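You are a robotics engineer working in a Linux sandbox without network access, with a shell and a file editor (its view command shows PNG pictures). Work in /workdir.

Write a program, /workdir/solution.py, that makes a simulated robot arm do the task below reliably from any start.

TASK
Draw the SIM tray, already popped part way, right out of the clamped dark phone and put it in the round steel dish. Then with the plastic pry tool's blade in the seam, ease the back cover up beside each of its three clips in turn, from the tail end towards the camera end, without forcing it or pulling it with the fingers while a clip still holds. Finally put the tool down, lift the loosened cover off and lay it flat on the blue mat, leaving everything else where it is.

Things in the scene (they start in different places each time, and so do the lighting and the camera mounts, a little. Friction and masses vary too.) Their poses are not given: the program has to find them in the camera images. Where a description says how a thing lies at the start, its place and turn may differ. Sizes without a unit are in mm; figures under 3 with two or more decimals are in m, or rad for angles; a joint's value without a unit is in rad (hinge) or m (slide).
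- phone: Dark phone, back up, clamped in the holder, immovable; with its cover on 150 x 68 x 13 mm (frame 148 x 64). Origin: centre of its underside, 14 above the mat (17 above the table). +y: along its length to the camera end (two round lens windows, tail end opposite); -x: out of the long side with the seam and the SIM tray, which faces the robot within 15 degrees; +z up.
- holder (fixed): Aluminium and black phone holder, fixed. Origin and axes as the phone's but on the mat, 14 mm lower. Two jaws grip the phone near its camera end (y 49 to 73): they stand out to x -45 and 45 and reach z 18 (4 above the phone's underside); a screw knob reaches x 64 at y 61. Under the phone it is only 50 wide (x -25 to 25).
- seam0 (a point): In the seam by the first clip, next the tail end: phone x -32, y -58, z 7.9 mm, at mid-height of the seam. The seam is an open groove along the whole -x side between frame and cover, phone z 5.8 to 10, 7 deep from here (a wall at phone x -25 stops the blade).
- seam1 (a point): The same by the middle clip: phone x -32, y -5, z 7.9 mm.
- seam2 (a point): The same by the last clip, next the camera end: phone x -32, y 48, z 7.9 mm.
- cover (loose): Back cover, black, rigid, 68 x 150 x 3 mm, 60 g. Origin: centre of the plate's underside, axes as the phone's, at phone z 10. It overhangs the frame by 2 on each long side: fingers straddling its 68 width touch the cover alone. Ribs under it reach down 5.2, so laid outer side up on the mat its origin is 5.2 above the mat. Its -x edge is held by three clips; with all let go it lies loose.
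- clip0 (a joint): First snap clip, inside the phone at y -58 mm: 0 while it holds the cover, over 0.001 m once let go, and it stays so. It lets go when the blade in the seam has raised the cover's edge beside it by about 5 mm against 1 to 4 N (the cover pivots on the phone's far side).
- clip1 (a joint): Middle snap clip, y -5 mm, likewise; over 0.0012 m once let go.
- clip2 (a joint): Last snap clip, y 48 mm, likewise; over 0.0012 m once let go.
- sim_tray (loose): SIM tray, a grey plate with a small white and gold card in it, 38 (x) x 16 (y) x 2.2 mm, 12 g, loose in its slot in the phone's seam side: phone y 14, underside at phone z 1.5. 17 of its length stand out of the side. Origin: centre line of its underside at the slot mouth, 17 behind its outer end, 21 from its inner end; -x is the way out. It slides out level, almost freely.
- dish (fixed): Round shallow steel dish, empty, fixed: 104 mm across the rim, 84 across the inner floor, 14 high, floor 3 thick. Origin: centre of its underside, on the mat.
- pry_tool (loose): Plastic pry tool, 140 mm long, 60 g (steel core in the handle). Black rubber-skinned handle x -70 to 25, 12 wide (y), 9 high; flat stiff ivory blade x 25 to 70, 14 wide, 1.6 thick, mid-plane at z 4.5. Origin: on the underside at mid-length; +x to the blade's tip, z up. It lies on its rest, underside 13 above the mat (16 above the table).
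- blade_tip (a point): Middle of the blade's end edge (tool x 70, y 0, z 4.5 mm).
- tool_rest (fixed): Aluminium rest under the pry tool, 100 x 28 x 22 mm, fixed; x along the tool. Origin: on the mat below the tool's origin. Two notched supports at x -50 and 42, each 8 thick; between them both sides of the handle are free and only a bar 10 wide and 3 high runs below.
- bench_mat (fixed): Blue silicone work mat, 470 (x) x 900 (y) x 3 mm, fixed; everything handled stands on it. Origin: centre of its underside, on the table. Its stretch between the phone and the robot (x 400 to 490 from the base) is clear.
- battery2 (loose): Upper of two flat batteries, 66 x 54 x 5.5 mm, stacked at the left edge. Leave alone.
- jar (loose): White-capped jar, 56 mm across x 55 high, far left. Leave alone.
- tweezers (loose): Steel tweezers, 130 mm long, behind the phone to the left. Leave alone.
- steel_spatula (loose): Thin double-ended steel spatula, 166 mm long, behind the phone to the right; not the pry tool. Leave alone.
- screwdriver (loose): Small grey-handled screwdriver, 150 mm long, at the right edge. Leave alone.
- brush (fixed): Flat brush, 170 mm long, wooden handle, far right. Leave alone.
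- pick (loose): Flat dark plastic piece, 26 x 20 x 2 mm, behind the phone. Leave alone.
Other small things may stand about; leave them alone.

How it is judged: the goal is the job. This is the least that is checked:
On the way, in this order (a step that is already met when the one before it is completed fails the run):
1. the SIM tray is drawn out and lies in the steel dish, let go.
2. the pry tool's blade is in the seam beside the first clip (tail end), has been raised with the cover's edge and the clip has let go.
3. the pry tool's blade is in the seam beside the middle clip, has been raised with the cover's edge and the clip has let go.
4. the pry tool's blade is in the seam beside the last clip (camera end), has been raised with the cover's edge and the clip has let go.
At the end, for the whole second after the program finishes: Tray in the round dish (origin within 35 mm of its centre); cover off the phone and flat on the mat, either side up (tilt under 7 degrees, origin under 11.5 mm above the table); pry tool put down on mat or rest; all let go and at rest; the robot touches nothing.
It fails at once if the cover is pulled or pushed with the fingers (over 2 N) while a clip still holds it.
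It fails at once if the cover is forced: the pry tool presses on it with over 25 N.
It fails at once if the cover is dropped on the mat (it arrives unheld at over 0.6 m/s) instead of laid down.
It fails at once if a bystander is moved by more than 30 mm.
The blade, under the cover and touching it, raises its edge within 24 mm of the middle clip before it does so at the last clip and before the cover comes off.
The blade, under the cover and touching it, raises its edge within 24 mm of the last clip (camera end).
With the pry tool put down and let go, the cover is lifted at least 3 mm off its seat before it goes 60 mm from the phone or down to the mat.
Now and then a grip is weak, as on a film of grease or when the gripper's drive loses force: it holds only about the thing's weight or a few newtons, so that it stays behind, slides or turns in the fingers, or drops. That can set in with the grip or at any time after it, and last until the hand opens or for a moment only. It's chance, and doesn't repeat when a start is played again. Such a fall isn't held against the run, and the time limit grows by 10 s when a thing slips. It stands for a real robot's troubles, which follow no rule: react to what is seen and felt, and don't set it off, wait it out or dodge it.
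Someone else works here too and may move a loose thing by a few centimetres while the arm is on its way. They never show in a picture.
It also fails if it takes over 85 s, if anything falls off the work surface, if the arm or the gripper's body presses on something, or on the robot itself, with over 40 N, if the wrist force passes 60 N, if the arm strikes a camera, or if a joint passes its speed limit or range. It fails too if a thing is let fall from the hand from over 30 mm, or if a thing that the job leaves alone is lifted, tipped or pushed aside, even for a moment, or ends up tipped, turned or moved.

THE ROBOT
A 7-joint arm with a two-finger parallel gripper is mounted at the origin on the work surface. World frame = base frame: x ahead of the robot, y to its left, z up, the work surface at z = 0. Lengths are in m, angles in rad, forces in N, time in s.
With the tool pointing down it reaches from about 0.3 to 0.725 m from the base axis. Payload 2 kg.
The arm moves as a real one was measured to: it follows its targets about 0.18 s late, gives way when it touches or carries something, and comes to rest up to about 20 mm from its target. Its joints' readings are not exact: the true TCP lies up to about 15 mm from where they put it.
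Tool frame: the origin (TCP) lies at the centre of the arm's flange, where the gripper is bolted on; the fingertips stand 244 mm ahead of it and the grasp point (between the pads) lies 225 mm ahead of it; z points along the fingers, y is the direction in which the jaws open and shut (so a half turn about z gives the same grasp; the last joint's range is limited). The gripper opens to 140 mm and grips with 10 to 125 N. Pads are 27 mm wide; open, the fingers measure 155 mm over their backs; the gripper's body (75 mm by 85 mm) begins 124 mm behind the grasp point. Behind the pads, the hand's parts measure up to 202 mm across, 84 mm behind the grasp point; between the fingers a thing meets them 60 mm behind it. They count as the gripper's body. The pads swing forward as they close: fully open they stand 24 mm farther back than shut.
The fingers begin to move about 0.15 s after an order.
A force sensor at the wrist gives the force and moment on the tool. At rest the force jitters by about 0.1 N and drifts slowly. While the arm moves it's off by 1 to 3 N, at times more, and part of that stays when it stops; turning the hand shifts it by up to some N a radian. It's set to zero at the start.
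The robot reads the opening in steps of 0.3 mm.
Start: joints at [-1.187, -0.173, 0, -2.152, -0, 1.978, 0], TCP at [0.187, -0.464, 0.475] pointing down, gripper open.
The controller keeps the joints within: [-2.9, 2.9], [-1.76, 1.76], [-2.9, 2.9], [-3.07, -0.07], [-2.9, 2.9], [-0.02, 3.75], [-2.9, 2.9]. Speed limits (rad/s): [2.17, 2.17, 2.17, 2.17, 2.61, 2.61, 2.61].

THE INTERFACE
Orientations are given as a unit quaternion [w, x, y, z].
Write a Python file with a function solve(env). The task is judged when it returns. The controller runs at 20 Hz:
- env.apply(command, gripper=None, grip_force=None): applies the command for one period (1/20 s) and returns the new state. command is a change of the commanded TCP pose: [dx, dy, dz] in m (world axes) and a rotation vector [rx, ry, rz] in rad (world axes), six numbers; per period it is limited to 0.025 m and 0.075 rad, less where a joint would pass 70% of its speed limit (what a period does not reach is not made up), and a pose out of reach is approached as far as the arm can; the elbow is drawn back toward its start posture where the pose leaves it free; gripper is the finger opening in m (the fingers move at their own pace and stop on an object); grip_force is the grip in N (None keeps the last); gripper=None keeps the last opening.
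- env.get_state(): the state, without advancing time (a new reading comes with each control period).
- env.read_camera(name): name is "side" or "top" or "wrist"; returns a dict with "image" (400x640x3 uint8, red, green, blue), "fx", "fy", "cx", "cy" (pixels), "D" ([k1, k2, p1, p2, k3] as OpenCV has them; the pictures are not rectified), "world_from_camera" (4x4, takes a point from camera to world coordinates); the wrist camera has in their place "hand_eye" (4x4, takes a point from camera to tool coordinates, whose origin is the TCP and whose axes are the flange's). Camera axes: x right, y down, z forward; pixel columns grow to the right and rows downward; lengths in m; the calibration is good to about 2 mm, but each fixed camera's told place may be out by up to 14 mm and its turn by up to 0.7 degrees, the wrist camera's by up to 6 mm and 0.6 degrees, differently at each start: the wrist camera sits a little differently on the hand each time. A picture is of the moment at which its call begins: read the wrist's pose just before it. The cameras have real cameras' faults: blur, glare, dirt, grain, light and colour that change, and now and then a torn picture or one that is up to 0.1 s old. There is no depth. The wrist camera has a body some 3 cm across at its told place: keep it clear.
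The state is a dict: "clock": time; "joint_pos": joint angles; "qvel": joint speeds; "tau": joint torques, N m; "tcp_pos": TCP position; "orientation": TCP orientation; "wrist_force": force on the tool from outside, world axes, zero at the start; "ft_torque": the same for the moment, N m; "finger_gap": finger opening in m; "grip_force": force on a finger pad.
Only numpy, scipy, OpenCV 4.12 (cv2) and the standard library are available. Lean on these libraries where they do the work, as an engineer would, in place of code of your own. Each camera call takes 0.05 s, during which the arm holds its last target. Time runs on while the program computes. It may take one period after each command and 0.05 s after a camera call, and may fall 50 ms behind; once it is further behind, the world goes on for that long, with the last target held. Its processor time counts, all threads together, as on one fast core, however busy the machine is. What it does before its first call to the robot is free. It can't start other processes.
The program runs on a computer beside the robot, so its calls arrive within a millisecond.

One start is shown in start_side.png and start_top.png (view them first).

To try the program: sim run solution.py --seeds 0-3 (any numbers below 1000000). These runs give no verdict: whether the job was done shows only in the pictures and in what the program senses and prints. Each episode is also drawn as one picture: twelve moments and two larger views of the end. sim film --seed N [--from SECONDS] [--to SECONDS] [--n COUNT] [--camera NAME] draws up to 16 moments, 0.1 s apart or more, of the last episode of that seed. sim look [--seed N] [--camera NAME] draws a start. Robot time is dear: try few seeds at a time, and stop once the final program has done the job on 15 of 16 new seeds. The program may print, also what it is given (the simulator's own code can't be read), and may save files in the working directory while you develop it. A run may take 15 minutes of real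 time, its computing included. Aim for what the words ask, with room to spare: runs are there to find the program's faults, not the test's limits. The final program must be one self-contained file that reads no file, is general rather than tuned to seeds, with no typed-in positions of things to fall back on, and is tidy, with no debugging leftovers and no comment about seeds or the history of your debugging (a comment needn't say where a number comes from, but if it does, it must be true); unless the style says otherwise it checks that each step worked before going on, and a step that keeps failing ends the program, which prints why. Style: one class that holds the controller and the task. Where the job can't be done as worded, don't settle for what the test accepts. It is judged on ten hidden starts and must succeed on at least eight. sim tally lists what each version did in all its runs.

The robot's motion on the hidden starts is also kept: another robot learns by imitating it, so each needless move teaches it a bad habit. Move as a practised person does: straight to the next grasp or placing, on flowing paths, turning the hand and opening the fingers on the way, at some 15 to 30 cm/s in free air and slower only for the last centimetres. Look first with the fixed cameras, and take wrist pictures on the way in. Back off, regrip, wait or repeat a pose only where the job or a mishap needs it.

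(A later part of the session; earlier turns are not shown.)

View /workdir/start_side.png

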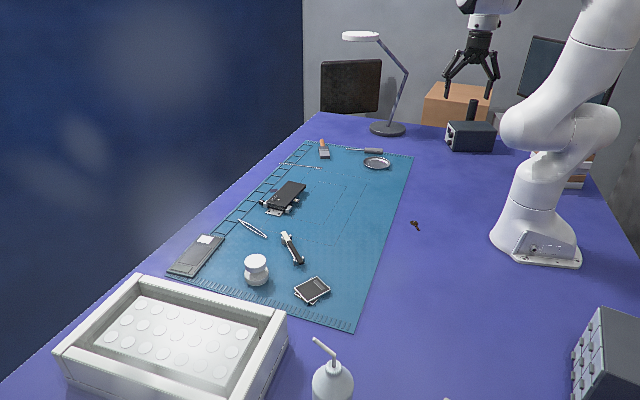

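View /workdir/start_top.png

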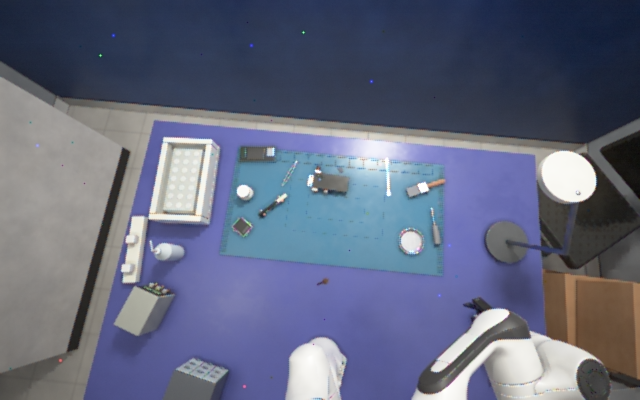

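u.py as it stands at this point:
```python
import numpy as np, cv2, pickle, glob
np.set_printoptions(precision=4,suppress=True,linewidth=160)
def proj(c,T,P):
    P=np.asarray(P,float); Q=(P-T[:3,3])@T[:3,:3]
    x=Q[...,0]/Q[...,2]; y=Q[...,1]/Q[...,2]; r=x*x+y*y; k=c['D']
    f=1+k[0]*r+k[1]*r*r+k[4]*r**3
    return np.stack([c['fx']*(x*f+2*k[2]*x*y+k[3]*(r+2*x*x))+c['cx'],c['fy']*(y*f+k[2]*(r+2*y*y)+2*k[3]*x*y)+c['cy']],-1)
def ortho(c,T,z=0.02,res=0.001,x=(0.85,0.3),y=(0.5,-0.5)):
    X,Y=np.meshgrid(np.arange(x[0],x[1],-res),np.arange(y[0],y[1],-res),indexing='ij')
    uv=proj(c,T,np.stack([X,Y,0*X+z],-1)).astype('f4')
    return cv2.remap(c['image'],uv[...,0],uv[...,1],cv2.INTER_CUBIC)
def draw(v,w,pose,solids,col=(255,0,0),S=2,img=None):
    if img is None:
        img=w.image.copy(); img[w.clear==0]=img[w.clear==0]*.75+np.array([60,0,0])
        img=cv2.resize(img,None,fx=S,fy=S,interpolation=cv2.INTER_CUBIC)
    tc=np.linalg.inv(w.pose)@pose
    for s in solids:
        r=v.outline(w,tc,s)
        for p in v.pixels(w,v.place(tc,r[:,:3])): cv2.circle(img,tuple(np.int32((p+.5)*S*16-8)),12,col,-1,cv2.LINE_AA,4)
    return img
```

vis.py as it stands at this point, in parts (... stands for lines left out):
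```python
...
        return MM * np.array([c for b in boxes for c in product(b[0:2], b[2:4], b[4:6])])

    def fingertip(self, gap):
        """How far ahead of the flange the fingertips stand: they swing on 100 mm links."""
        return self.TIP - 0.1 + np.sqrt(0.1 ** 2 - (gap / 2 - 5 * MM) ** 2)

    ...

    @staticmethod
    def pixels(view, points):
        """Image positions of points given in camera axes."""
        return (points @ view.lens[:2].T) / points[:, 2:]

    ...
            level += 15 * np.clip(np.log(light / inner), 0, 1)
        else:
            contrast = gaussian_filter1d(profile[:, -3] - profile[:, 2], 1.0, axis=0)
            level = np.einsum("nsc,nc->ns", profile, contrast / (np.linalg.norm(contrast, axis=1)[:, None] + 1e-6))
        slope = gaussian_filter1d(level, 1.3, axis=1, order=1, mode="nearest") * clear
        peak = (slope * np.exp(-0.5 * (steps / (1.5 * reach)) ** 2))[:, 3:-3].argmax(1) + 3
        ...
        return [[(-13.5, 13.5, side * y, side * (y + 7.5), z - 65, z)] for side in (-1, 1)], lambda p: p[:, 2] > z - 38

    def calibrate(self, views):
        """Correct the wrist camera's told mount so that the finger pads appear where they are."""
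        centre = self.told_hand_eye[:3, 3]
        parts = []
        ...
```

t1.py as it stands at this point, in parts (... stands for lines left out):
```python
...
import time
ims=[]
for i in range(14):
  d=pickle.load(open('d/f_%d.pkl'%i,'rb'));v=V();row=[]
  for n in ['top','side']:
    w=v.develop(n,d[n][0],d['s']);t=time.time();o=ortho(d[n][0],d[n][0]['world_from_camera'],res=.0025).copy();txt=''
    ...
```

```bash
cd /workdir; cat > solution.py <<'E'
"""Take the SIM tray out of a clamped phone, pry its back cover loose and lay the cover on the mat."""
from itertools import product
from types import SimpleNamespace

import cv2
import numpy as np
from scipy.ndimage import gaussian_filter1d
from scipy.spatial.transform import Rotation

MM = 1e-3


class PhoneOpener:
    """Arm controller, perception and task.

    A pose is a 4x4 matrix. A spot is a place for the hand: x, y, z of the shut fingertips, then
    yaw, pitch and roll away from pointing straight down. A mishap raises RuntimeError, and the
    step it happened in is tried again from whatever is then seen and felt.
    """

    # The arm: link table (a, d, sine of the twist), and its servo's stiffness and dry friction.
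    LINKS = [(0, 0.333, 0), (0, 0, -1), (0, 0.316, 1), (0.0825, 0, 1), (-0.0825, 0.384, -1), (0, 0, 1),
             (0.088, 0, 1)]
    JOINT_STIFFNESS = np.diag([40.0, 30, 50, 25, 35, 25, 10])
    HAND_STIFFNESS = np.diag([380.0] * 3 + [13.0] * 3)
    JOINT_FRICTION = np.array([0.69, 1.06, 0.64, 0.89, 0.78, 0.5, 0.44])
    FRICTION_BAND = np.array([5, 2.1, 5, 2.1, 5, 2.1, 5]) * 1e-3
    PERIOD = 0.05
    TIP = 0.244
    REACH = 0.725

    # Patterns seen from above: patches (x0, x1, y0, y1 in mm; shade -1 dark, 0 any, 1 light).
    PHONE_PATTERN = [(-34, 34, -75, 75, -1), (-45, -34, 49, 73, 1), (34, 45, 49, 73, 1), (-25, 25, 75, 92, 1),
                     (45, 64, 54, 68, 0)]
    TOOL_PATTERN = [(-70, 25, -6, 6, -1), (25, 70, -7, 7, 1)]
    DISH_PATTERN = [(-x, x, -y, y, 0) for x, y in ((51, 12), (46, 25), (37, 37), (25, 46), (12, 51))]
    TRAY_PATTERN = [(-19, 19, -8, 8, 0)]

    # Shapes for edge fitting: solids (boxes x0, x1, y0, y1, z0, z1 in mm, and the range of x in
    # which their joint outline is clean), and the white flash window where there is one.
    PHONE_SHAPE = SimpleNamespace(solids=[([(-34, 34, -75, 75, 10, 13)], (-32, 35))], flash=(5, 47, 13))
    COVER_SHAPE = SimpleNamespace(solids=[([(-34, 34, -75, 75, 0, 3)], (-35, 35))], flash=(5, 47, 3))
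    TOOL_SHAPE = SimpleNamespace(solids=[([(-70, 25, -6, 6, 2, 7), (-69.5, 24.5, -4.5, 4.5, 0, 9)], (-71, 15)),
                                         ([(25, 70, -7, 7, 3.7, 5.3)], (50, 71))], flash=None)
    TRAY_SHAPE = SimpleNamespace(solids=[([(-19, 19, -8, 8, 0, 2.2)], (-20, 20))], flash=None)

    # How far a fit may move a thing: x, y, z, then turns about them.
    LEVEL = (5 * MM, 5 * MM, 1e-5, 1e-5, 1e-5, 0.05)
    ANY_HEIGHT = (5 * MM, 5 * MM, 8 * MM, 1e-5, 1e-5, 0.05)
    ANY_TILT = (5 * MM, 5 * MM, 8 * MM, 0.06, 0.06, 0.05)

    # Places of the blade's tip in the phone's frame, mm.
    CLIPS_Y = (-58, -5, 48)
    OUTSIDE_X, PRY_X, WALL_X = -42, -26.5, -25
    FLOOR_Z, SEAM_Z, RAISED_Z, ON_COVER_Z = 6.6, 7.8, 15.5, 13.8

    def __init__(self, env):
        cv2.setNumThreads(1)
        self.env = env
        self.state = env.get_state()
        self.command = self.hand
        self.trim = np.array([0, -0.7, 0, 0.5, 0, -0.1, 0])
        self.forces = [np.zeros(3)] * 4
        self.goal, self.strokes = self.here(), []
        self.gap = self.grip = None
        self.held = None
        self.lost_at = None
        self.rectifiers = {}
        self.hand_eye = self.told_hand_eye = None
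        self.mat_z = 3 * MM
        self.phone = self.dish = self.tool = self.tool_home = self.cover = None
        self.overhead = self.overhead_error = None
        self.tool_in_hand = self.blade_in_hand = None
        self.clips_left = list(self.CLIPS_Y)

    # ------------------------------------------------------------------ geometry

    @staticmethod
    def pose(position, yaw=0.0, pitch=0.0, roll=0.0):
        pose = np.eye(4)
        pose[:3, :3] = Rotation.from_euler("ZYX", [yaw, pitch, roll]).as_matrix()
        pose[:3, 3] = position
        return pose

    @staticmethod
    def motion(twist):
        """Pose made of a shift and a rotation vector."""
        pose = np.eye(4)
        pose[:3, :3] = Rotation.from_rotvec(twist[3:6]).as_matrix()
        pose[:3, 3] = twist[:3]
        return pose

    @staticmethod
    def twist(start, end):
        """Shift and rotation vector, in world axes, from one pose to another."""
        return np.r_[end[:3, 3] - start[:3, 3], Rotation.from_matrix(end[:3, :3] @ start[:3, :3].T).as_rotvec()]

    def displaced(self, pose, twist):
        moved = self.motion(twist)
        moved[:3, :3] = moved[:3, :3] @ pose[:3, :3]
        moved[:3, 3] += pose[:3, 3]
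        return moved

    @staticmethod
    def place(pose, points):
        return np.asarray(points, float) @ pose[:3, :3].T + pose[:3, 3]

    @staticmethod
    def local(pose, points):
        """World points in a pose's frame, in mm."""
        return (np.asarray(points) - pose[:3, 3]) @ pose[:3, :3] / MM

    @staticmethod
    def yaw_of(pose):
        return np.arctan2(pose[1, 0], pose[0, 0])

    @staticmethod
    def corners(boxes):
        return MM * np.array([corner for box in boxes for corner in product(box[0:2], box[2:4], box[4:6])])

    def spot(self, pose, x, y, z, turn=0.0):
        """The spot at x, y, z mm in a thing's frame, with the hand turned by `turn` from its axes."""
        there = pose @ self.pose(MM * np.array([x, y, z]), turn)
        return np.r_[there[:3, 3], Rotation.from_matrix(there[:3, :3]).as_euler("ZYX")]

    def fingertip(self, gap):
        """How far ahead of the flange the fingertips stand: they swing on 100 mm links."""
        return self.TIP - 0.1 + np.sqrt(0.1 ** 2 - (gap / 2 - 5 * MM) ** 2)

    # ------------------------------------------------------------------ arm control

    @property
    def now(self):
        return self.state["clock"]

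    @property
    def hand(self):
        pose = np.eye(4)
        pose[:3, :3] = Rotation.from_quat(self.state["orientation"], scalar_first=True).as_matrix()
        pose[:3, 3] = self.state["tcp_pos"]
        return pose

    def here(self):
        return self.spot(self.hand @ self.pose([0, 0, self.TIP], roll=np.pi), 0, 0, 0)

    def reference(self, time):
        """Where the hand should be: the sum of overlapping minimum-jerk strokes that end at the goal."""
        spot = self.goal.copy()
        for start, duration, change in self.strokes:
            u = min(max((time - start) / duration, 0), 1)
            spot -= change * (1 - u ** 3 * (10 - 15 * u + 6 * u * u))
        return spot

    def flange(self, time):
        spot = self.reference(time)
        pose = self.pose(spot[:3], spot[3], spot[4], spot[5] + np.pi)
        pose[:3, 3] -= self.TIP * pose[:3, 2]
        return pose

    def jacobian(self):
        frame, columns = np.eye(4), []
        for (a, d, sine), angle in zip(self.LINKS, self.state["joint_pos"]):
            c, s, cosine = np.cos(angle), np.sin(angle), 1 - abs(sine)
            frame = frame @ np.array([[c, -s, 0, a], [s * cosine, c * cosine, -sine, -sine * d],
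                                      [s * sine, c * sine, cosine, cosine * d], [0, 0, 0, 1]])
            columns.append(np.r_[np.cross(frame[:3, 2], self.state["tcp_pos"] - frame[:3, 3]), frame[:3, 2]])
        return np.array(columns).T

    def tick(self):
        """One control period: lead the servo's lag, cancel its friction and close a PID loop around it."""
        self.state = self.env.get_state()
        time, jacobian = self.now, self.jacobian()
        inverse = np.linalg.pinv(jacobian)
        stiffness = self.JOINT_STIFFNESS + jacobian.T @ self.HAND_STIFFNESS @ jacobian
        error = inverse @ self.twist(self.hand, self.flange(time))
        speed = inverse @ self.twist(self.flange(time - 0.025), self.flange(time + 0.025)) / 0.05
        coming = inverse @ self.twist(self.flange(time + 0.05), self.flange(time + 0.15)) / 0.1
        elbow_drift = -0.82 * self.state["joint_pos"][2] * (np.eye(7) - inverse @ jacobian)[2]
        friction = self.JOINT_FRICTION * np.clip((error + 0.4 * (coming + elbow_drift)) / self.FRICTION_BAND, -1, 1)
        lasting = np.sign(error) * np.clip(np.abs(error) - 1e-4, 0, 0.006)
        self.trim = np.clip(self.trim + 1.2 * self.PERIOD * np.diag(stiffness) * lasting, -3, 3)
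        offset = 0.95 * error + 0.1 * (speed - self.state["qvel"]) + np.linalg.solve(stiffness, self.trim + friction)
        step = self.twist(self.command, self.displaced(self.flange(time + 0.23), jacobian @ offset))
        step /= max(1, np.linalg.norm(step[:3]) / 0.024, np.linalg.norm(step[3:]) / 0.07)
        self.command = self.displaced(self.command, step)
        self.state = self.env.apply(step, gripper=self.gap, grip_force=self.grip)
        self.forces = self.forces[1:] + [np.array(self.state["wrist_force"])]
        self.strokes = [stroke for stroke in self.strokes if stroke[0] + stroke[1] > time - 0.1]
        self.watch()

    def watch(self):
        """Break off when the hand knocks against something, or its grip is lost or goes slack."""
        if np.linalg.norm(self.forces[-1]) > 20 >= np.linalg.norm(self.forces[-2]):
            self.halt()
            raise RuntimeError("the hand knocked against something")
        held = self.held
        if held is None:
            return
        if self.state["finger_gap"] < held.width - 7 * MM:
            self.held, self.lost_at = None, self.here()
            self.brake()
            raise RuntimeError(f"the {held.name} slipped out of the fingers")
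        if held.needs_force and self.state["grip_force"] < 0.3 * self.grip:
            held.needs_force = False
            self.brake()
            raise RuntimeError(f"the grip on the {held.name} went slack")

    def halt(self):
        self.goal, self.strokes = self.here(), []

    def brake(self):
        """Run out the present speed along the second half of a stroke."""
        spot = self.reference(self.now)
        change = (self.reference(self.now + 0.01) - spot) / 0.01 * 0.6 / 1.875
        self.goal, self.strokes = spot + change / 2, [(self.now - 0.3, 0.6, change)]

    def shift(self, change, duration, delay=0.0):
        change = np.r_[change, np.zeros(6 - len(change))]
        self.strokes.append((self.now + 0.08 + delay, duration, change))
        self.goal = self.goal + change

    def aim(self, spot, duration, delay=0.0):
        self.shift(spot - self.goal, duration, delay)

    def remaining(self):
        return max([start + duration - self.now for start, duration, _ in self.strokes], default=0.0)

    def run(self, left=0.0):
        """Follow the strokes until only `left` seconds of them remain."""
        while self.remaining() > left + 1e-6:
            self.tick()

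    def wait(self, condition, timeout):
        end = self.now + timeout
        while not condition() and self.now < end:
            self.tick()
        return condition()

    def arrived(self, tolerance):
        return self.remaining() < 0.15 and np.linalg.norm((self.here() - self.goal)[:3]) < tolerance

    def travel(self, spot, height=0.0, skirt=False):
        """Plan one flowing move: up to `height`, across, and down to the spot.

        With `skirt` the path bends round the phone's near side, so that nothing can fall on the phone.
        """
        change = spot - self.goal
        duration = max(0.45 + np.linalg.norm(change[:3]) / 0.24, 0.4 + np.abs(change[3:]).max() / 0.8)
        rise = max(height - self.goal[2], change[2], 0)
        lead = 0.35 if rise > 5 * MM else 0.0
        across, fall = change * [1, 1, 0, 1, 1, 1], rise - change[2]
        self.shift([0, 0, rise], 0.55 + 4 * rise)
        if skirt:
            outward = across[:3] @ self.phone[:3, 0]
            part = min(max(0.6 * duration, 0.45 + abs(outward) / 0.2), duration)
            self.shift(outward * self.phone[:3, 0], part, lead + (duration - part if outward > 0 else 0))
            across[:3] -= outward * self.phone[:3, 0]
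        self.shift(across, duration, lead)
        descent = 0.55 + 7 * fall
        self.shift([0, 0, -fall], descent, max(lead + duration + (0.15 if fall > 5 * MM else 0) - descent, 0))

    def press(self, direction, limit, tolerance=0.7 * MM, rest=None):
        """Follow the strokes until they end, or stop where something resists; tells whether it did."""
        rest = np.mean(self.forces, axis=0) if rest is None else rest

        def resisted():
            before, latest = ((rest - force) @ direction for force in self.forces[-2:])
            return min(before, latest) > limit or latest > 1.7 * limit

        self.wait(lambda: resisted() or self.arrived(tolerance), self.remaining() + 0.6)
        if resisted():
            self.halt()
        return resisted()

    def descend(self, spot, limit=4.0, tolerance=0.8 * MM):
        """Go down to a spot, lining up early; tells whether something was touched on the way."""
        change = spot - self.goal
        self.shift(change * [1, 1, 0, 1, 1, 1], 0.45 + 12 * np.linalg.norm(change[:2]))
        self.shift([0, 0, change[2]], 0.6 + 9 * abs(change[2]) + 12 * np.linalg.norm(change[:2]))
        return self.press([0, 0, -1], limit, tolerance)

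    def grasp(self, name, width, force, needs_force=False):
        self.gap, self.grip = max(width - 16 * MM, 0), force
        firm = self.wait(lambda: self.state["grip_force"] > 0.8 * force, 0.8)
        self.tick()
        self.halt()
        if not firm or not -5 * MM < self.state["finger_gap"] - width < 2.5 * MM:
            self.lost_at = self.here()
            self.release(width + 14 * MM)
            raise RuntimeError(f"no firm grip on the {name}")
        self.held = SimpleNamespace(name=name, width=width, needs_force=needs_force)

    def release(self, gap):
        self.held, self.gap = None, gap
        self.wait(lambda: self.state["finger_gap"] > gap - 6 * MM, 0.8)

    # ------------------------------------------------------------------ pictures

    def look(self, camera="wrist"):
        """An undistorted picture, with the camera's pose and a mask of what the fingers leave clear."""
        self.state = self.env.get_state()
        view = SimpleNamespace(hand=self.hand, gap=self.state["finger_gap"])
        shot = self.env.read_camera(camera)
        self.state = self.env.get_state()
        view.lens = np.array([[shot["fx"], 0, shot["cx"]], [0, shot["fy"], shot["cy"]], [0, 0, 1]])
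        size = shot["image"].shape[1::-1]
        if camera not in self.rectifiers:
            self.rectifiers[camera] = cv2.initUndistortRectifyMap(
                view.lens, np.asarray(shot["D"], float), None, view.lens, size, cv2.CV_32FC1)
        view.image = cv2.remap(shot["image"], *self.rectifiers[camera], cv2.INTER_LINEAR)
        view.clear = np.zeros(size[::-1], np.uint8)
        view.clear[4:-4, 4:-4] = 1
        if camera != "wrist":
            view.pose = np.asarray(shot["world_from_camera"])
            return view
        if self.hand_eye is None:
            self.hand_eye = self.told_hand_eye = np.array(shot["hand_eye"])
        view.pose = view.hand @ self.hand_eye
        y, z = view.gap / 2 / MM, self.fingertip(view.gap) / MM
        pad = [(-15.5, 15.5, y - 1.5, y + 9.5, z - 70, z + 1)]
        inner_link = [(-17, 17, y + 3, y + 22, z - 70, z - 60), (-17, 17, 7 + y / 8, 26 + y / 8, 105, 110)]
        outer_link = [(-10, 10, y + 12, y + 42, z - 80, z - 70), (-10, 10, 30, 50 + y / 3, 80, 85)]
        for side, boxes in product((-1, 1), (pad, inner_link, outer_link)):
            points = self.place(np.linalg.inv(self.hand_eye), self.corners(boxes) * [1, side, 1])
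            cv2.fillConvexPoly(view.clear, cv2.convexHull(np.int32(self.pixels(view, points))), 0)
        return view

    @staticmethod
    def pixels(view, points):
        """Image positions of points given in camera axes."""
        return (points @ view.lens[:2].T) / points[..., 2:]

    @staticmethod
    def plan_view(view, frame, cells, cell):
        """Resample a picture on a frame's xy plane, `cells` (along x, along y) each way from its origin.

        Gives, with columns along x: how unlike the mat around it each cell is, how much lighter
        it is, and how green-blue.
        """
        size = tuple(int(2 * n + 1) for n in cells)
        grid = np.array([[cell, 0, -cell * cells[0]], [0, cell, -cell * cells[1]], [0, 0, 0], [0, 0, 1]])
        warp = dict(M=view.lens @ (np.linalg.inv(view.pose) @ frame)[:3] @ grid, dsize=size,
                    flags=cv2.INTER_LINEAR | cv2.WARP_INVERSE_MAP)
        plan = cv2.warpPerspective(cv2.GaussianBlur(view.image, (3, 3), 0), **warp)
        seen = cv2.warpPerspective(view.clear, **warp) > 0
        if seen.any():
            plan[~seen] = np.median(plan[seen][::7], axis=0)
        around = cv2.resize(plan, None, fx=cell / 0.01, fy=cell / 0.01, interpolation=cv2.INTER_AREA)
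        around = cv2.medianBlur(cv2.copyMakeBorder(around, 10, 10, 10, 10, cv2.BORDER_REFLECT), 21)
        red, green, blue = np.moveaxis(np.float32([plan, cv2.resize(around[10:-10, 10:-10], size)]), -1, 0)
        light = (red + green + blue) / 3 + 20
        cyan = (0.75 * green + 0.25 * blue - red) / light
        foreign = np.clip(1 - cyan[0] / np.maximum(cyan[1], 0.08), -0.3, 1) * seen
        shade = np.clip(2 * np.log(light[0] / light[1]), -1, 1) * np.maximum(foreign, 0)
        return foreign, shade, (green[0] - red[0]) / light[0]

    def stencil(self, pattern, yaw, cell, half):
        """A pattern drawn on a grid, as masks of its whole body, its light parts and its dark parts."""
        masks = np.zeros((3, 2 * half + 1, 2 * half + 1), np.uint8)
        turn = self.pose([0, 0, 0], yaw)
        for x0, x1, y0, y1, shade in pattern:
            quad = self.place(turn, MM * np.array([[x0, y0, 0], [x1, y0, 0], [x1, y1, 0], [x0, y1, 0]]))
            for mask in {0, shade % 3}:
                cv2.fillConvexPoly(masks[mask], np.int32(16 * (quad[:, :2] / cell + half)), 1, shift=4)
        return masks

    def match(self, views, pattern, centre, span, yaws, cell, allowed=None):
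        """Best place for a pattern within `span` of `centre`, at that height: its pose and its score.

        The first view gives the place. Others, which may be centimetres out, only vote for the region.
        """
        half = int((np.abs(np.array(pattern)[:, :4]).max() + 22) * MM / cell)
        cells = np.int32(np.broadcast_to(span, 2) / cell)
        rim = cv2.getStructuringElement(cv2.MORPH_ELLIPSE, (2 * round(9 * MM / cell) + 1,) * 2)
        templates = []
        for yaw in yaws:
            masks = self.stencil(pattern, yaw, cell, half)
            body, light, dark, ring = (m / max(m.sum(), 1) for m in (*masks, cv2.dilate(masks[0], rim) - masks[0]))
            shade = light - dark - (light.sum() - dark.sum()) * ring
            templates.append(np.float32(np.dstack([body - ring, 0.35 * shade])))
        plans = [np.float32(np.dstack(self.plan_view(view, self.pose(centre), cells + half, cell)[:2]))
                 for view in views]
        scores, *others = (np.array([cv2.matchTemplate(plan, t, cv2.TM_CCORR) for t in templates]) for plan in plans)
        region = np.ones((2 * int(0.05 / cell) + 1,) * 2, np.uint8)
        votes = scores + 0.5 * sum(cv2.dilate(other.max(0), region) for other in others)
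        places = np.dstack(np.broadcast_arrays(centre[0] + cell * np.arange(-cells[0], cells[0] + 1),
                                               centre[1] + cell * np.arange(-cells[1], cells[1] + 1)[:, None],
                                               centre[2]))
        if allowed:
            votes[:, ~allowed(places)] = -np.inf
        best = np.unravel_index(votes.argmax(), votes.shape)
        return self.pose(places[best[1:]], yaws[best[0]]), scores[best]

    def outline(self, view, to_camera, corners):
        """Points along the outline of a convex solid, in its own frame, and their outward image normals."""
        ends = self.pixels(view, self.place(to_camera, corners))
        hull = cv2.convexHull(np.float32(ends), returnPoints=False).ravel()
        points, normals = [np.zeros((0, 3))], [np.zeros((0, 2))]
        for a, b in zip(hull, np.roll(hull, -1)):
            along = ends[b] - ends[a]
            length = np.linalg.norm(along)
            if length > 8:
                normal = np.array([along[1], -along[0]]) / length
                shares = np.linspace(3 / length, 1 - 3 / length, int(np.clip(length / 3, 3, 24)))[:, None]
                points.append(corners[a] + shares * (corners[b] - corners[a]))
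                normals.append(np.tile(normal * np.sign(normal @ (ends[a] - ends.mean(0))), (len(shares), 1)))
        return np.vstack(points), np.vstack(normals)

    @staticmethod
    def edge_offsets(view, pixels, normals, reach):
        """Distance along each normal to the thing's edge, how far to trust it, and whether it is in view.

        The edge is found mostly by hue, which the border of a shadow does not change.
        """
        steps = np.arange(-reach - 2, reach + 2.1, 0.5)
        tangents = normals[:, ::-1] * [1, -1]
        grids = np.float32([pixels[:, None] + steps[:, None] * normals[:, None] + side * tangents[:, None]
                            for side in (0, -1, 1, -2, 2)])
        profile = np.mean([cv2.remap(view.image, grid, None, cv2.INTER_LINEAR) for grid in grids], 0, np.float32)
        clear = cv2.remap(view.clear, grids[0], None, cv2.INTER_NEAREST) > 0
        visible = clear[:, np.abs(steps) <= 2.5].all(1)
        if not visible.any():
            return np.zeros(len(pixels)), np.zeros(len(pixels)), visible
        if reach > 2:
            light = profile.mean(2) + 15
            cyan = (0.6 * profile[..., 1] + 0.4 * profile[..., 2] - profile[..., 0]) / light
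            inside = np.median(light[visible, np.searchsorted(steps, -3)])
            level = 60 * np.minimum(cyan, np.median(cyan[visible, -3])) + 15 * np.clip(np.log(light / inside), 0, 1)
        else:
            inside, outside = (gaussian_filter1d(profile[:, k], 1.0, axis=0) + 1 for k in (2, -3))
            contrast = outside - inside
            contrast -= 0.8 * outside * ((contrast * outside).sum(1) / (outside ** 2).sum(1))[:, None]
            level = np.einsum("nsc,nc->ns", profile, contrast / (np.linalg.norm(contrast, axis=1)[:, None] + 1e-6))
        slope = gaussian_filter1d(level, 1.3, axis=1, order=1, mode="nearest") * clear
        rows = np.arange(len(pixels))
        peak = (slope * np.exp(-0.5 * (steps / (1.5 * reach)) ** 2))[:, 3:-3].argmax(1) + 3
        peak += np.argmax([slope[rows, peak + k] for k in (-1, 0, 1)], axis=0) - 1
        before, top, after = (slope[rows, peak + k] for k in (-1, 0, 1))
        vertex = 0.5 * (after - before) / np.maximum(2 * top - before - after, 1e-3)
        trust = np.clip(top / 1.5, 0, 1) ** 2 * visible * (np.abs(vertex) <= 0.6)
        return steps[peak] + 0.5 * np.clip(vertex, -1, 1), trust, visible

    def pixel_slopes(self, view, to_camera, points, directions):
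        """Where points of a frame appear, and how they move along image directions as the frame moves."""
        seen = self.place(to_camera, points)
        pixels = self.pixels(view, seen)
        push = (directions @ view.lens[:2] - np.outer((directions * pixels).sum(1), [0, 0, 1])) / seen[:, 2:]
        push = push @ to_camera[:3, :3]
        return pixels, np.c_[push, np.cross(points, push)]

    def fit_edges(self, parts, spread, anchor=None, reaches=(7, 4, 2, 1.5)):
        """The small motion of a frame that lays the outlines of its solids on the edges in the pictures.

        A part is (view, the frame's pose in that camera, a solid's corners, test of which outline points
        to use). `anchor` is a point of the frame and its pixel in the first view. A seventh unknown is the
        blur that shrinks all outlines alike. Also gives the share of the visible outline that agrees.
        """
        prior = 1 / np.r_[spread, 0.4] ** 2
        step = np.zeros(7)
        for reach in reaches:
            rows = []
            for view, to_camera, corners, keep in parts:
                moved = to_camera @ self.motion(step)
                points, normals = self.outline(view, moved, corners)
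                points, normals = points[keep(points)], normals[keep(points)]
                if len(points):
                    pixels, slopes = self.pixel_slopes(view, moved, points, normals)
                    offsets, trust, visible = self.edge_offsets(view, pixels, normals, reach)
                    rows.append(np.c_[slopes, -np.ones(len(points)), offsets + step[6], trust, visible])
            if not rows:
                return np.eye(4), 0.0
            if anchor:
                view, to_camera = parts[0][:2]
                pixels, slopes = self.pixel_slopes(view, to_camera @ self.motion(step), [anchor[0]] * 2, np.eye(2))
                rows.append(np.c_[slopes, [0, 0], anchor[1] - pixels[0], [20, 20], [1, 1]])
            rows = np.vstack(rows)
            slopes, (misses, trust, visible) = rows[:, :7], rows[:, 7:].T
            change = np.zeros(7)
            for scale in np.geomspace(reach, max(0.12 * reach, 0.5), 6):
                weights = 2 * trust / (1 + ((misses - slopes @ change) / scale) ** 2) ** 2
                change = np.linalg.solve(slopes.T @ (weights[:, None] * slopes) + np.diag(prior),
                                         slopes.T @ (weights * misses) - prior * step)
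            step += change
        agreeing = (np.abs(misses - slopes @ change) < 0.8) & (trust > 0.1)
        return self.motion(step), agreeing.sum() / max(visible.sum(), 0.6 * len(rows))

    def find_flash(self, view, expected, span):
        """Pixel of the cover's white flash window within `span` of a world point, or None."""
        seen = self.place(np.linalg.inv(view.pose), expected)
        scale = view.lens[0, 0] / seen[2]
        radius, half = 3 * MM * scale, int((span + 8 * MM) * scale)
        centre = self.pixels(view, seen)
        patch = cv2.getRectSubPix(np.ascontiguousarray(view.image[..., 0]), (2 * half + 1,) * 2, tuple(centre))
        patch = cv2.GaussianBlur(patch, (0, 0), 1)
        size = int(2.3 * radius)
        distance = np.hypot(*np.mgrid[-size:size + 1, -size:size + 1])
        core = cv2.erode(patch, np.uint8(distance < 0.5 * radius))
        surround = cv2.dilate(patch, np.uint8((distance > 1.6 * radius) & (distance <= size)))
        stands_out = (np.float32(core) - surround)[size:-size, size:-size]
        row, column = np.unravel_index(stands_out.argmax(), stands_out.shape)
        if stands_out.max() < 25:
            return None
        blob = np.float32(patch[row:row + 2 * size + 1, column:column + 2 * size + 1])
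        moments = cv2.moments(np.maximum(blob - 0.6 * np.median(blob) - 0.4 * blob.max(), 0) * (distance < 1.6 * radius))
        return centre - half + [column, row] + np.array([moments["m10"], moments["m01"]]) / moments["m00"]

    def fit(self, view, pose, shape, spread, flash_span=7 * MM):
        """Refine a thing's pose on its edges in a wrist picture; also gives the share that agrees."""
        anchor = None
        if shape.flash:
            point = MM * np.array(shape.flash)
            expected = self.place(pose, point)
            pixel = self.find_flash(view, expected, flash_span)
            if pixel is not None:
                anchor = point, pixel
                eye, ray = view.pose[:3, 3], view.pose[:3, :3] @ np.linalg.solve(view.lens, np.r_[pixel, 1])
                pose = self.pose(eye + ray * (expected[2] - eye[2]) / ray[2] - expected) @ pose
        to_camera = np.linalg.inv(view.pose) @ pose
        parts = [(view, to_camera, self.corners(boxes), lambda p, x=x: (p[:, 0] > x[0] * MM) & (p[:, 0] < x[1] * MM))
                 for boxes, x in shape.solids]
        motion, agreed = self.fit_edges(parts, spread, anchor)
        return pose @ motion, agreed * (0.7 if shape.flash and not anchor else 1)

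    def calibrate(self, views):
        """Correct the wrist camera's told mount so that the finger pads appear where they are."""
        told, parts = self.told_hand_eye, []
        for view, side in product(views, (-1, 1)):
            y, z = view.gap / 2 / MM, self.fingertip(view.gap) / MM
            pad = self.corners([(-13.5, 13.5, side * y, side * (y + 7.5), z - 65, z)])
            unmasked = SimpleNamespace(image=view.image, lens=view.lens, clear=np.ones_like(view.clear))
            parts.append((unmasked, np.eye(4), self.place(np.linalg.inv(told), pad),
                          lambda p, z=z: self.place(told, p)[:, 2] > (z - 38) * MM))
        motion, agreed = self.fit_edges(parts, [3 * MM] * 3 + [0.004] * 3, reaches=(10, 6, 3, 2, 1.5))
        if agreed > 0.4:
            self.hand_eye = told @ np.linalg.inv(motion)
        for view in views:
            view.pose = view.hand @ self.hand_eye
        return agreed > 0.4

    def measure(self, name, locate, view=None):
        """Locate a thing in wrist pictures until two of them agree, as a torn or stale one would not."""
        found = []
        for _ in range(5):
            pose, agreed = locate(view or self.look())
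            view = None
            if agreed > 0.5:
                if any(np.linalg.norm(self.twist(pose, earlier) * [1, 1, 0.4, 0, 0, 0.06]) < 1.6 * MM
                       for earlier in found):
                    return pose
                found.append(pose)
            self.tick()
        raise RuntimeError(f"the {name} cannot be made out in the wrist pictures")

    def overview(self, spot, yaw):
        """Rise above a spot with the fingers wide open, to look for something that has gone astray."""
        above = self.spot(self.pose([*spot[:2], self.mat_z], yaw), 15, 0, 95)
        self.travel(above)
        self.wait(lambda: self.here()[2] > self.mat_z + 45 * MM, 1.0)
        self.gap = 0.14
        self.wait(lambda: self.remaining() < 0.1 and self.state["finger_gap"] > 0.138, self.remaining() + 0.8)

    def beside_phone(self, points, margin):
        """Whether world points are more than `margin` mm clear of the phone, seen from above."""
        x, y, _ = np.moveaxis(self.local(self.phone, points), -1, 0)
        return (np.abs(x) > 34 + margin) | (np.abs(y) > 75 + margin)

    # ------------------------------------------------------------------ finding the things

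    def survey(self):
        """Find phone, tool and dish roughly with the fixed cameras."""
        views = [self.look("top"), self.look("side")]
        found = []

        def allowed(places):
            apart = [np.linalg.norm(places - pose[:3, 3], axis=-1) > 0.09 for pose in found]
            return np.all([np.linalg.norm(places, axis=-1) < self.REACH + 0.03, *apart], axis=0)

        for name, pattern, height, turn, least in (("phone", self.PHONE_PATTERN, 22, 18, 0.4),
                                                   ("pry tool", self.TOOL_PATTERN, 19, 64, 0.3),
                                                   ("dish", self.DISH_PATTERN, 9, 0, 0.25)):
            yaws = np.radians(np.linspace(-turn, turn, 2 * round(turn / 7) + 1))
            pose, score = self.match(views, pattern, [0.55, 0, self.mat_z + height * MM], [0.22, 0.45], yaws,
                                     4 * MM, allowed)
            if score < least:
                raise RuntimeError(f"the fixed cameras do not show the {name}")
            found.append(pose)
        self.phone, self.tool, self.dish = found
        self.phone[2, 3], self.tool[2, 3], self.dish[2, 3] = self.mat_z + MM * np.array([14, 13, 0])
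        self.overhead = views[0], self.phone[:2, 3].copy()

    def locate_phone(self, view):
        """The phone's pose. Its height is the known one, unless the picture plainly says otherwise."""
        yaws = self.yaw_of(self.phone) + np.radians([-6, -3, 0, 3, 6])
        pose, _ = self.match([view], self.PHONE_PATTERN, self.phone[:3, 3] + [0, 0, 11 * MM], 40 * MM, yaws, 3 * MM)
        pose[2, 3] = self.phone[2, 3]
        level, agreed = self.fit(view, pose, self.PHONE_SHAPE, self.LEVEL)
        if agreed < 0.6:
            free, better = self.fit(view, level, self.PHONE_SHAPE, self.ANY_HEIGHT)
            if better > 0.75 and abs(free[2, 3] - level[2, 3]) > 4 * MM:
                return free, better
        return level, agreed

    def approach_phone(self):
        """Come to just above the tray, calibrating the wrist camera and locating the phone on the way."""
        self.gap = 0.14
        self.travel(self.spot(self.phone, -53.5, 8, 65))
        self.run(0.7)
        passing = self.look()
        rough, agreed = self.locate_phone(passing)
        if agreed > 0.4:
            self.phone[:2] = rough[:2]
            self.aim(self.spot(self.phone, -53.5, 8, 65), 0.55)
        self.run(0.15)
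        view = self.look()
        if not self.calibrate([passing, view]):
            raise RuntimeError("the finger pads cannot be made out in the wrist pictures")
        self.tick()
        self.phone = self.measure("phone", self.locate_phone, view)
        self.overhead_error = np.r_[self.phone[:2, 3] - self.overhead[1], self.phone[2, 3] - 14 * MM - self.mat_z]
        self.mat_z += self.overhead_error[2]
        self.tool[:3, 3] += self.overhead_error
        self.dish[:3, 3] += self.overhead_error

    def locate_tool(self, view, span=50 * MM, turn=15):
        """The tool's pose, on its rest, on the mat, or propped up on something in between."""
        yaws = self.yaw_of(self.tool) + np.radians(np.arange(-turn, turn + 1, 5))
        pose, score = self.match([view], self.TOOL_PATTERN, self.tool[:3, 3] + [0, 0, 6 * MM], span, yaws, 2.5 * MM)
        if score < 0.55:
            return pose, 0.0
        pose[2, 3] = self.tool[2, 3]
        pose, agreed = self.fit(view, pose, self.TOOL_SHAPE, self.ANY_HEIGHT)
        if abs(pose[2, 3] - self.tool[2, 3]) > 4 * MM or agreed < 0.7:
            for height in (0, 13 * MM):
                start = self.along_sight(view, pose, self.mat_z + height)
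                pose, agreed = max((pose, agreed), self.fit(view, start, self.TOOL_SHAPE, self.ANY_HEIGHT),
                                   key=lambda result: result[1])
        for height in (0, 13 * MM):
            if abs(pose[2, 3] - self.mat_z - height) < 4 * MM:
                pose = self.along_sight(view, pose, self.mat_z + height)
        return pose, agreed

    def along_sight(self, view, pose, height):
        """A pose slid along the camera's line of sight to a height."""
        sight = pose[:3, 3] - view.pose[:3, 3]
        return self.pose(sight * (height - pose[2, 3]) / sight[2]) @ pose

    # ------------------------------------------------------------------ the SIM tray

    def tray_end_in_slot(self, view):
        """Phone x, in mm, of the tray's outer end if it is still in the slot, else None."""
        foreign = self.plan_view(view, self.phone @ self.pose(MM * np.array([-100, 14, 3.7])), (62, 60), MM)[0]
        outward = foreign[55:66].mean(0)[::-1] > 0.5
        end = -38 - np.argmin(outward)
        return end if -71 < end < -44 else None

    def locate_fallen_tray(self, view):
        def allowed(places):
            x, y, _ = np.moveaxis(self.local(self.tool, places), -1, 0)
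            return (self.beside_phone(places, 6) & ((np.abs(x) > 80) | (np.abs(y) > 20))
                    & (np.linalg.norm(places - self.dish[:3, 3], axis=-1) > 55 * MM))

        yaws = self.yaw_of(self.phone) + np.radians(np.arange(-90, 90, 7.5))
        centre = np.r_[self.lost_at[:2], self.mat_z + 2 * MM]
        pose, score = self.match([view], self.TRAY_PATTERN, centre, 0.09, yaws, 2 * MM, allowed)
        pose[2, 3] = self.mat_z
        return self.fit(view, pose, self.TRAY_SHAPE, self.LEVEL) if score > 0.55 else (pose, 0.0)

    def draw_tray(self, end):
        """Pinch the last 9 mm of the tray and draw it out. Gives how far its middle is ahead of the hand."""
        self.gap = 30 * MM
        if self.descend(self.spot(self.phone, end - 4.5, 14, -2), 3.0, 1.2 * MM):
            self.lost_at = self.here()
            raise RuntimeError("the fingers met something on their way down to the tray")
        self.grasp("tray", 16 * MM, 20)
        self.shift(self.phone[:3, 0] * (-82 - self.local(self.phone, self.goal[:3])[0]) * MM, 0.8)
        self.run(0.2)
        return 23.5

    def pick_up_tray(self, tray):
        """Pinch the tray where it lies on the mat. Gives how far its middle is ahead of the hand."""
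        fingers = self.corners([(-13.5, 13.5, -21, 21, 0, 0)])
        for ahead in (0, 12, -12, 22, -22):
            if self.beside_phone(self.place(tray, fingers - [ahead * MM, 0, 0]), 2).all():
                break
        else:
            raise RuntimeError("the tray lies too close to the phone to be picked up")
        self.gap = 26 * MM
        self.travel(self.spot(tray, -ahead, 0, 40))
        self.run(0.3)
        self.descend(self.spot(tray, -ahead, 0, 4))
        self.aim(self.spot(tray, -ahead, 0, -2), 0.9)
        self.press([0, 0, -1], 1.2)
        self.shift([0, 0, 0.4 * MM], 0.2)
        self.grasp("tray", 16 * MM, 15)
        return ahead

    def move_tray(self):
        """Bring the tray, from its slot or from where it has fallen, into the dish."""
        if self.held:
            ahead = 12
        elif self.lost_at is None:
            ahead = self.draw_tray(-49)
        else:
            self.overview(self.lost_at, self.yaw_of(self.phone))
            view = self.look()
            end = self.tray_end_in_slot(view)
            over_dish = np.linalg.norm((self.lost_at[:2] - self.dish[:2, 3])) < 60 * MM
            if end is not None:
                self.travel(self.spot(self.phone, end - 4.5, 14, 45))
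                self.gap = 30 * MM
                self.run(0.3)
                ahead = self.draw_tray(end)
            elif over_dish and self.locate_fallen_tray(view)[1] < 0.5:
                self.lost_at = None
                return
            else:
                ahead = self.pick_up_tray(self.measure("tray", self.locate_fallen_tray, view))
        self.dish = self.pose(self.dish[:3, 3], self.goal[3])
        behind = -0.75 * ahead
        self.travel(self.spot(self.dish, behind, 0, 38), self.mat_z + 40 * MM, skirt=True)
        self.run(0.4)
        seen, score = self.match([self.look()], self.DISH_PATTERN, self.dish[:3, 3] + [0, 0, 12 * MM], 30 * MM,
                                 [0.0], 3 * MM)
        if score > 0.2:
            self.dish[:2, 3] = seen[:2, 3]
        self.descend(self.spot(self.dish, behind, 0, 5), 3.0, 1.5 * MM)
        self.release(30 * MM)
        self.lost_at = None

    # ------------------------------------------------------------------ the pry tool

    def fetch_tool(self):
        """Locate the tool on the way to it and grip its handle."""
        def hover():
            return self.spot(self.tool, -10, 0, 45)

        if self.lost_at is not None:
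            if self.tool_in_hand is not None:
                self.tool = self.pose(self.lost_at[:3], self.lost_at[3]) @ self.tool_in_hand
                self.tool = self.pose([*self.tool[:2, 3], self.mat_z + 6 * MM], self.yaw_of(self.tool))
            self.tool_in_hand = None
            self.overview(self.tool[:3, 3], self.yaw_of(self.tool))
            self.tool = self.measure("pry tool", lambda view: self.locate_tool(view, 0.11, 70))
        self.travel(hover(), self.mat_z + 55 * MM)
        self.lost_at = hover()
        self.wait(lambda: self.here()[2] > self.mat_z + 35 * MM, 1.0)
        self.gap = 70 * MM
        self.run(0.35)
        for _ in range(2):
            seen, agreed = self.locate_tool(self.look())
            if agreed < 0.5:
                self.run(0.1)
                continue
            self.tool[:2] = seen[:2]
            self.aim(hover(), 0.25 + 12 * np.linalg.norm((hover() - self.goal)[:2]))
            self.run(0.12)
            break
        self.tool = self.measure("pry tool", self.locate_tool)
        height = (self.tool[2, 3] - self.mat_z) / MM
        on_mat, on_rest = abs(height) < 0.1, abs(height - 13) < 0.1
        if self.tool_home is None:
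            self.tool_home = self.tool.copy()
        on_rest &= np.abs(self.local(self.tool_home, self.tool[:3, 3])[1]) < 5
        self.gap = 26 * MM
        if self.descend(self.spot(self.tool, -10, 0, max(-6, 1.2 - height))):
            if self.here()[2] > self.tool[2, 3] + 4 * MM:
                raise RuntimeError("the fingers met something on their way down to the tool")
            self.shift([0, 0, MM], 0.2)
        self.grasp("pry tool", 12 * MM, 50, needs_force=True)
        self.lost_at = None
        offset = self.local(self.pose(self.goal[:3], *self.goal[3:]), self.tool[:3, 3]) * MM
        self.tool_in_hand = self.pose([offset[0], 0, offset[2]])
        self.blade_in_hand = self.place(self.tool_in_hand, MM * np.array([70, 0, 4.5]))
        if not (on_mat or on_rest):
            raise RuntimeError("the pry tool was picked up askew")

    def blade(self):
        """The blade's tip in the phone's frame, mm."""
        here = self.here()
        return self.local(self.phone, self.place(self.pose(here[:3], *here[3:]), self.blade_in_hand))

    def blade_spot(self, x, y, z):
        """The spot that brings the blade's tip to x, y, z mm in the phone's frame."""
        return self.spot(self.phone, *(np.array([x, y, z]) - self.blade_in_hand / MM))

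    def correct_blade(self, axis, touching):
        """Correct the blade's place in the hand, as its tip touches something at a known place."""
        self.blade_in_hand[axis] += (touching - self.blade()[axis]) * MM
        drift = self.blade_in_hand - self.place(self.tool_in_hand, MM * np.array([70, 0, 4.5]))
        if np.abs(drift).max() > 9 * MM:
            raise RuntimeError("the pry tool has shifted in the fingers")

    def enter_seam(self, y):
        """Slide the blade into the seam until it touches the back wall, which shows that it is in."""
        self.travel(self.blade_spot(self.OUTSIDE_X, y, self.SEAM_Z), self.mat_z + 36 * MM, skirt=True)
        self.run(0.6)
        if self.press([0, 0, -1], 5.0, 1.2 * MM):
            raise RuntimeError("the pry tool met something on its way to the seam")
        for _ in range(5):
            self.aim(self.blade_spot(self.WALL_X + 3.5, y, self.SEAM_Z), 1.7)
            self.run(1.35)
            blocked = self.press(self.phone[:3, 0], 1.3)
            if blocked and self.blade()[0] > self.WALL_X - 3.8:
                self.correct_blade(0, self.WALL_X)
                return
            if blocked:
                self.correct_blade(2, self.blade()[2] - 2.4)
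            else:
                self.aim(self.blade_spot(self.WALL_X, y, self.SEAM_Z - 4), 0.9)
                if not self.press([0, 0, -1], 1.3):
                    break
                self.correct_blade(2, self.ON_COVER_Z)
                self.shift([0, 0, 1.5 * MM], 0.3)
            self.shift(self.phone[:3, 0] * (self.OUTSIDE_X + 3 - self.blade()[0]) * MM, 0.6)
            self.run(0.2)
            self.aim(self.blade_spot(self.OUTSIDE_X + 3, y, self.SEAM_Z), 0.5)
            self.run()
        raise RuntimeError("the blade does not find the seam")

    def ease_clip(self, y):
        """Raise the cover's edge beside a clip, then set the blade down on the seam's floor.

        A clip gives too little force to feel it let go. Meeting the floor at the expected height
        shows that the tool has not turned in the fingers, so that the edge did rise in full.
        """
        for _ in range(3):
            sliding = abs(self.blade()[1] - y) > 5
            self.aim(self.blade_spot(self.PRY_X, y, self.SEAM_Z), 0.95 if sliding else 0.3)
            self.run(0.1)
            rest = np.mean(self.forces, axis=0)
            self.aim(self.blade_spot(self.PRY_X, y, self.RAISED_Z), 0.9)
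            if self.press([0, 0, 1], 8.0, rest=rest):
                raise RuntimeError("the cover's edge does not give")
            self.wait(lambda: self.blade()[2] > self.RAISED_Z - 0.6, 0.8)
            raised = self.blade()[2]
            self.aim(self.blade_spot(self.PRY_X, y, self.FLOOR_Z - 2.4), 1.2)
            self.run(0.95)
            if not self.press([0, 0, -1], 1.4):
                raise RuntimeError("the pry tool turns in the fingers")
            lift = raised - self.blade()[2]
            self.correct_blade(2, self.FLOOR_Z - 0.2)
            if lift > self.RAISED_Z - self.FLOOR_Z - 1.3:
                return
        raise RuntimeError("the cover's edge cannot be raised far enough")

    def put_tool_down(self):
        """Draw the blade clear of the phone and lay the tool back where it was found."""
        self.held.needs_force = False
        x, y, z = self.blade()
        if self.OUTSIDE_X + 2 < x < 0 and abs(y) < 85 and z < 20:
            self.aim(self.blade_spot(x, y, self.SEAM_Z if self.FLOOR_Z - 1 < z < 20 else z), 0.35)
            self.shift(self.phone[:3, 0] * (self.OUTSIDE_X - x) * MM, 0.65, 0.05)
            self.run(0.25)
        home = self.spot(self.tool_home @ np.linalg.inv(self.tool_in_hand), 0, 0, 0)
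        if np.linalg.norm((self.goal - home)[:2]) > 3 * MM:
            self.travel(home + [0, 0, 14 * MM, 0, 0, 0], self.mat_z + 36 * MM, skirt=True)
            self.run(0.25)
        if self.descend(home, 3.0) and self.here()[2] > home[2] + 3 * MM:
            self.grip = 10
            self.aim(home, 0.6 + 25 * (self.here()[2] - home[2]))
            self.press([0, 0, -1], 5.0)
        self.release(26 * MM)
        self.tool, self.tool_in_hand = self.tool_home.copy(), None

    def pry_cover(self):
        """Ease the clips that still hold, tail end first, and put the tool down."""
        if self.held:
            self.put_tool_down()
        if self.clips_left or self.lost_at is not None:
            try:
                self.fetch_tool()
            except RuntimeError:
                if self.clips_left or self.held or self.tool[2, 3] > self.mat_z + MM:
                    raise
                return
            if self.clips_left:
                self.enter_seam(self.clips_left[0])
            while self.clips_left:
                self.ease_clip(self.clips_left[0])
                self.clips_left.pop(0)
            self.put_tool_down()

    # ------------------------------------------------------------------ the cover

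    def free_place(self):
        """The nearest place on the mat with room for the cover and the fingers that hold it."""
        view, _ = self.overhead
        cell, cells = 4 * MM, np.array([70, 110])
        frame = self.pose([*self.overhead[1], self.mat_z + 8 * MM])
        foreign, _, green = self.plan_view(view, frame, cells, cell)
        green = cv2.medianBlur(np.float32(green), 5)
        taken = np.uint8((cv2.GaussianBlur(foreign, (0, 0), 1) > 0.45) | (green < 0.3 * np.percentile(green, 75)))
        x, y = np.meshgrid(*(self.phone[i, 3] + cell * np.arange(-cells[i], cells[i] + 1) for i in (0, 1)))
        places = np.dstack([x, y, np.full_like(x, self.mat_z)])
        along, across, _ = np.moveaxis(self.local(self.tool, places), -1, 0)
        taken[~self.beside_phone(places, 12) | (np.abs(along) < 72) & (np.abs(across) < 15)] = 1
        options = []
        for yaw in (self.yaw_of(self.phone), 0.0):
            footprint = self.stencil([(-34, 34, -75, 75, 0), (-50, 50, -14, 14, 0)], yaw, cell, 24)[0]
            blocked = cv2.dilate(taken, footprint, borderType=cv2.BORDER_CONSTANT, borderValue=1)
            room = cell * cv2.distanceTransform(1 - blocked, cv2.DIST_L2, 3)
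            cost = np.hypot(x - self.phone[0, 3], y - self.phone[1, 3]) + 15 * np.maximum(18 * MM - room, 0)
            cost += 0.1 * (x > self.phone[0, 3]) + 0.1 * abs(yaw - self.yaw_of(self.phone))
            cost[(room == 0) | (np.hypot(x, y) > self.REACH - 0.03) | (np.hypot(x, y) < 0.36)] = np.inf
            best = np.unravel_index(cost.argmin(), cost.shape)
            options.append((cost[best], self.pose(places[best] + [0, 0, 5.2 * MM], yaw)))
        cost, pose = min(options, key=lambda option: option[0])
        if np.isinf(cost):
            raise RuntimeError("there is no room for the cover on the mat")
        return pose

    def locate_stray_cover(self, view):
        """The cover's pose after a slip: on the phone, on the mat, or leaning from one to the other."""
        results = []
        leans = [(0, 0, 0), (24, 0, 0), (29, 0, 0), (12, -0.33, 0), (12, 0.33, 0), (12, 0, -0.15), (12, 0, 0.15)]
        for (height, pitch, roll), turn in product(leans, np.radians([-14, -7, 0, 7, 14])):
            height = self.mat_z + max(height, 5.2) * MM
            start = self.pose([*self.cover[:2, 3], height], self.yaw_of(self.cover) + turn, pitch, roll)
            results.append(self.fit(view, start, self.COVER_SHAPE, self.ANY_TILT, 70 * MM))
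        pose, agreed = max(results, key=lambda result: result[1])
        for height in (5.2 * MM, 24 * MM):
            level = self.along_sight(view, self.pose(pose[:3, 3], self.yaw_of(pose)), self.mat_z + height)
            level, as_well = self.fit(view, level, self.COVER_SHAPE, self.LEVEL)
            if abs(pose[2, 3] - level[2, 3]) < 3.5 * MM and pose[2, 2] > np.cos(0.1) and as_well > agreed - 0.15:
                return level, as_well
        return pose, agreed

    def move_cover(self):
        """Lift the cover by its long edges, lay it on the mat and check that it lies flat there."""
        if self.cover is None:
            self.cover = self.phone @ self.pose([0, 0, 10 * MM])
        turn = np.copysign(np.pi / 2, self.goal[3] - self.yaw_of(self.cover))
        if self.held:
            self.lost_at = self.here()
            self.release(84 * MM)
        if self.lost_at is None:
            self.travel(self.spot(self.cover, 0, 0, 42, turn))
            self.wait(lambda: self.here()[2] > self.mat_z + 40 * MM, 1.0)
            self.gap = 0.1
            self.run(0.15)
            self.lost_at = self.goal.copy()
            self.cover = self.measure("cover", lambda view: self.fit(view, self.cover, self.COVER_SHAPE, self.LEVEL))
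        else:
            self.cover = self.pose(self.lost_at[:3], self.lost_at[3] - turn)
            self.overview(self.lost_at, self.lost_at[3])
            self.cover = self.measure("cover", self.locate_stray_cover)
            if abs(self.cover[2, 3] - self.mat_z - 5.2 * MM) < 0.1 * MM:
                return
            self.travel(self.spot(self.cover, 0, 0, 40, turn))
            self.run(0.3)
        depth = -3 - (self.TIP - self.fingertip(68 * MM)) / MM
        self.gap = 82 * MM
        if self.descend(self.spot(self.cover, 0, 0, depth, turn), 3.0):
            self.shift([0, 0, 3 * MM], 0.3)
        self.grasp("cover", 68 * MM, 20)
        place = self.free_place()
        self.shift([0, 0, 8 * MM], 0.6)
        self.run(0.45)
        self.travel(self.spot(place, 0, 0, depth + 12, turn), self.mat_z + 36 * MM)
        self.run(0.25)
        self.descend(self.spot(place, 0, 0, depth, turn), 2.5)
        self.release(84 * MM)
        self.lost_at, self.cover = self.here(), place
        self.shift([0, 0, 55 * MM], 0.8)
        self.run(0.15)
        laid = self.measure("cover", lambda view: self.fit(view, place, self.COVER_SHAPE, self.ANY_TILT))
        if laid[2, 2] < np.cos(0.09) or laid[2, 3] > place[2, 3] + 4.5 * MM:
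            raise RuntimeError("the cover does not lie flat on the mat")
        self.run()

    # ------------------------------------------------------------------ the job

    def attempt(self, name, step, tries):
        for _ in range(tries):
            try:
                step()
                return True
            except RuntimeError as mishap:
                print(f"{self.now:.1f} s, {name}: {mishap}")
        print(f"Stopped: {name} failed {tries} times.")
        return False

    def do_job(self):
        steps = [("the survey", self.survey, 3), ("locating the phone", self.approach_phone, 3),
                 ("moving the tray", self.move_tray, 5), ("prying the cover", self.pry_cover, 7),
                 ("moving the cover", self.move_cover, 5)]
        if all(self.attempt(*step) for step in steps):
            print(f"Done in {self.now:.1f} s.")


def solve(env):
    PhoneOpener(env).do_job()
E
cat > off.py <<'E'
from u import *
import importlib,solution
from solution import PhoneOpener,MM
class Fake:
    def __init__(s,pics): s.pics=pics;s.i=0
    def get_state(s): return s.pics[s.i][1]
    def read_camera(s,n): return s.pics[s.i][2]
def load(f):
    log,pics=pickle.load(open(f,'rb'));e=Fake(pics);v=PhoneOpener(e)
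    def dv(i): e.i=i;return v.look(pics[i][0])
    return v,dv,pics,log
def draw(v,w,pose,shape,S=2,col=(255,0,0),img=None):
    if img is None: img=cv2.resize(w.image,None,fx=S,fy=S,interpolation=cv2.INTER_CUBIC)
    tc=np.linalg.inv(w.pose)@pose
    for b,x in shape.solids:
        for p in v.pixels(w,v.place(tc,v.outline(w,tc,v.corners(b))[0])): cv2.circle(img,tuple(np.int32((p+.5)*S*16-8)),12,col,-1,cv2.LINE_AA,4)
    return img
def fmt(v,p): return '%s %.2f'%(np.round(p[:3,3]*1e3,1),np.degrees(v.yaw_of(p)))
E
cat > t6.py <<'E'
from off import *
import time
ims=[];Z=[]
for f in [1,2,3,4,6,8,9,11,12]:
    d=pickle.load(open('d/f_%d.pkl'%f,'rb'));v,dv,pics,log=load('d/h%d.pkl'%f)
    rc=v.env.read_camera;v.env.read_camera=lambda n:d[n][0];t=time.time();v.survey();t=time.time()-t;v.env.read_camera=rc
    ws=[dv(1),dv(2)];t1=time.time();ok=v.calibrate(ws);t1=time.time()-t1;print(f,'%.2f %.3f'%(t,t1),ok,np.round((v.place(v.hand_eye@np.linalg.inv(v.told_hand_eye),[0,0,.244])-[0,0,.244])*1e3,1));z=[]
    for i in range(1,7):
        w=dv(i);t=time.time();p,a=(v.locate_phone if i<4 else v.locate_tool)(w);t=time.time()-t
        fr=v.fit(w,p,v.PHONE_SHAPE if i<4 else v.TOOL_SHAPE,v.ANY_HEIGHT);z.append(fr[0][2,3]*1e3)
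        print('   ',fmt(v,p),'%.2f  %.3fs'%(a,t),'free %.1f %.2f'%(z[-1],fr[1]), v.tray_end_in_slot(w) if i==3 and not v.__setattr__('phone',p) else '')
    Z.append(z);v.tool=p
    pl=v.free_place();top=d['top'][0];o=ortho(top,top['world_from_camera'],res=.0025).copy()
    P=v.place(pl,np.array([[-34,-75,0],[34,-75,0],[34,75,0],[-34,75,0]])*1e-3)[:,:2]-(v.phone[:2,3]-v.overhead[1])
    cv2.polylines(o,[np.int32(np.c_[(.5-P[:,1])/.0025,(.85-P[:,0])/.0025])],True,(255,0,0));ims.append(o)
print(np.mean(Z,0),np.std(Z,0))
cv2.imwrite('m.png',np.vstack([np.hstack(ims[i:i+3]) for i in range(0,9,3)])[...,::-1])
E
python3 t6.py
```

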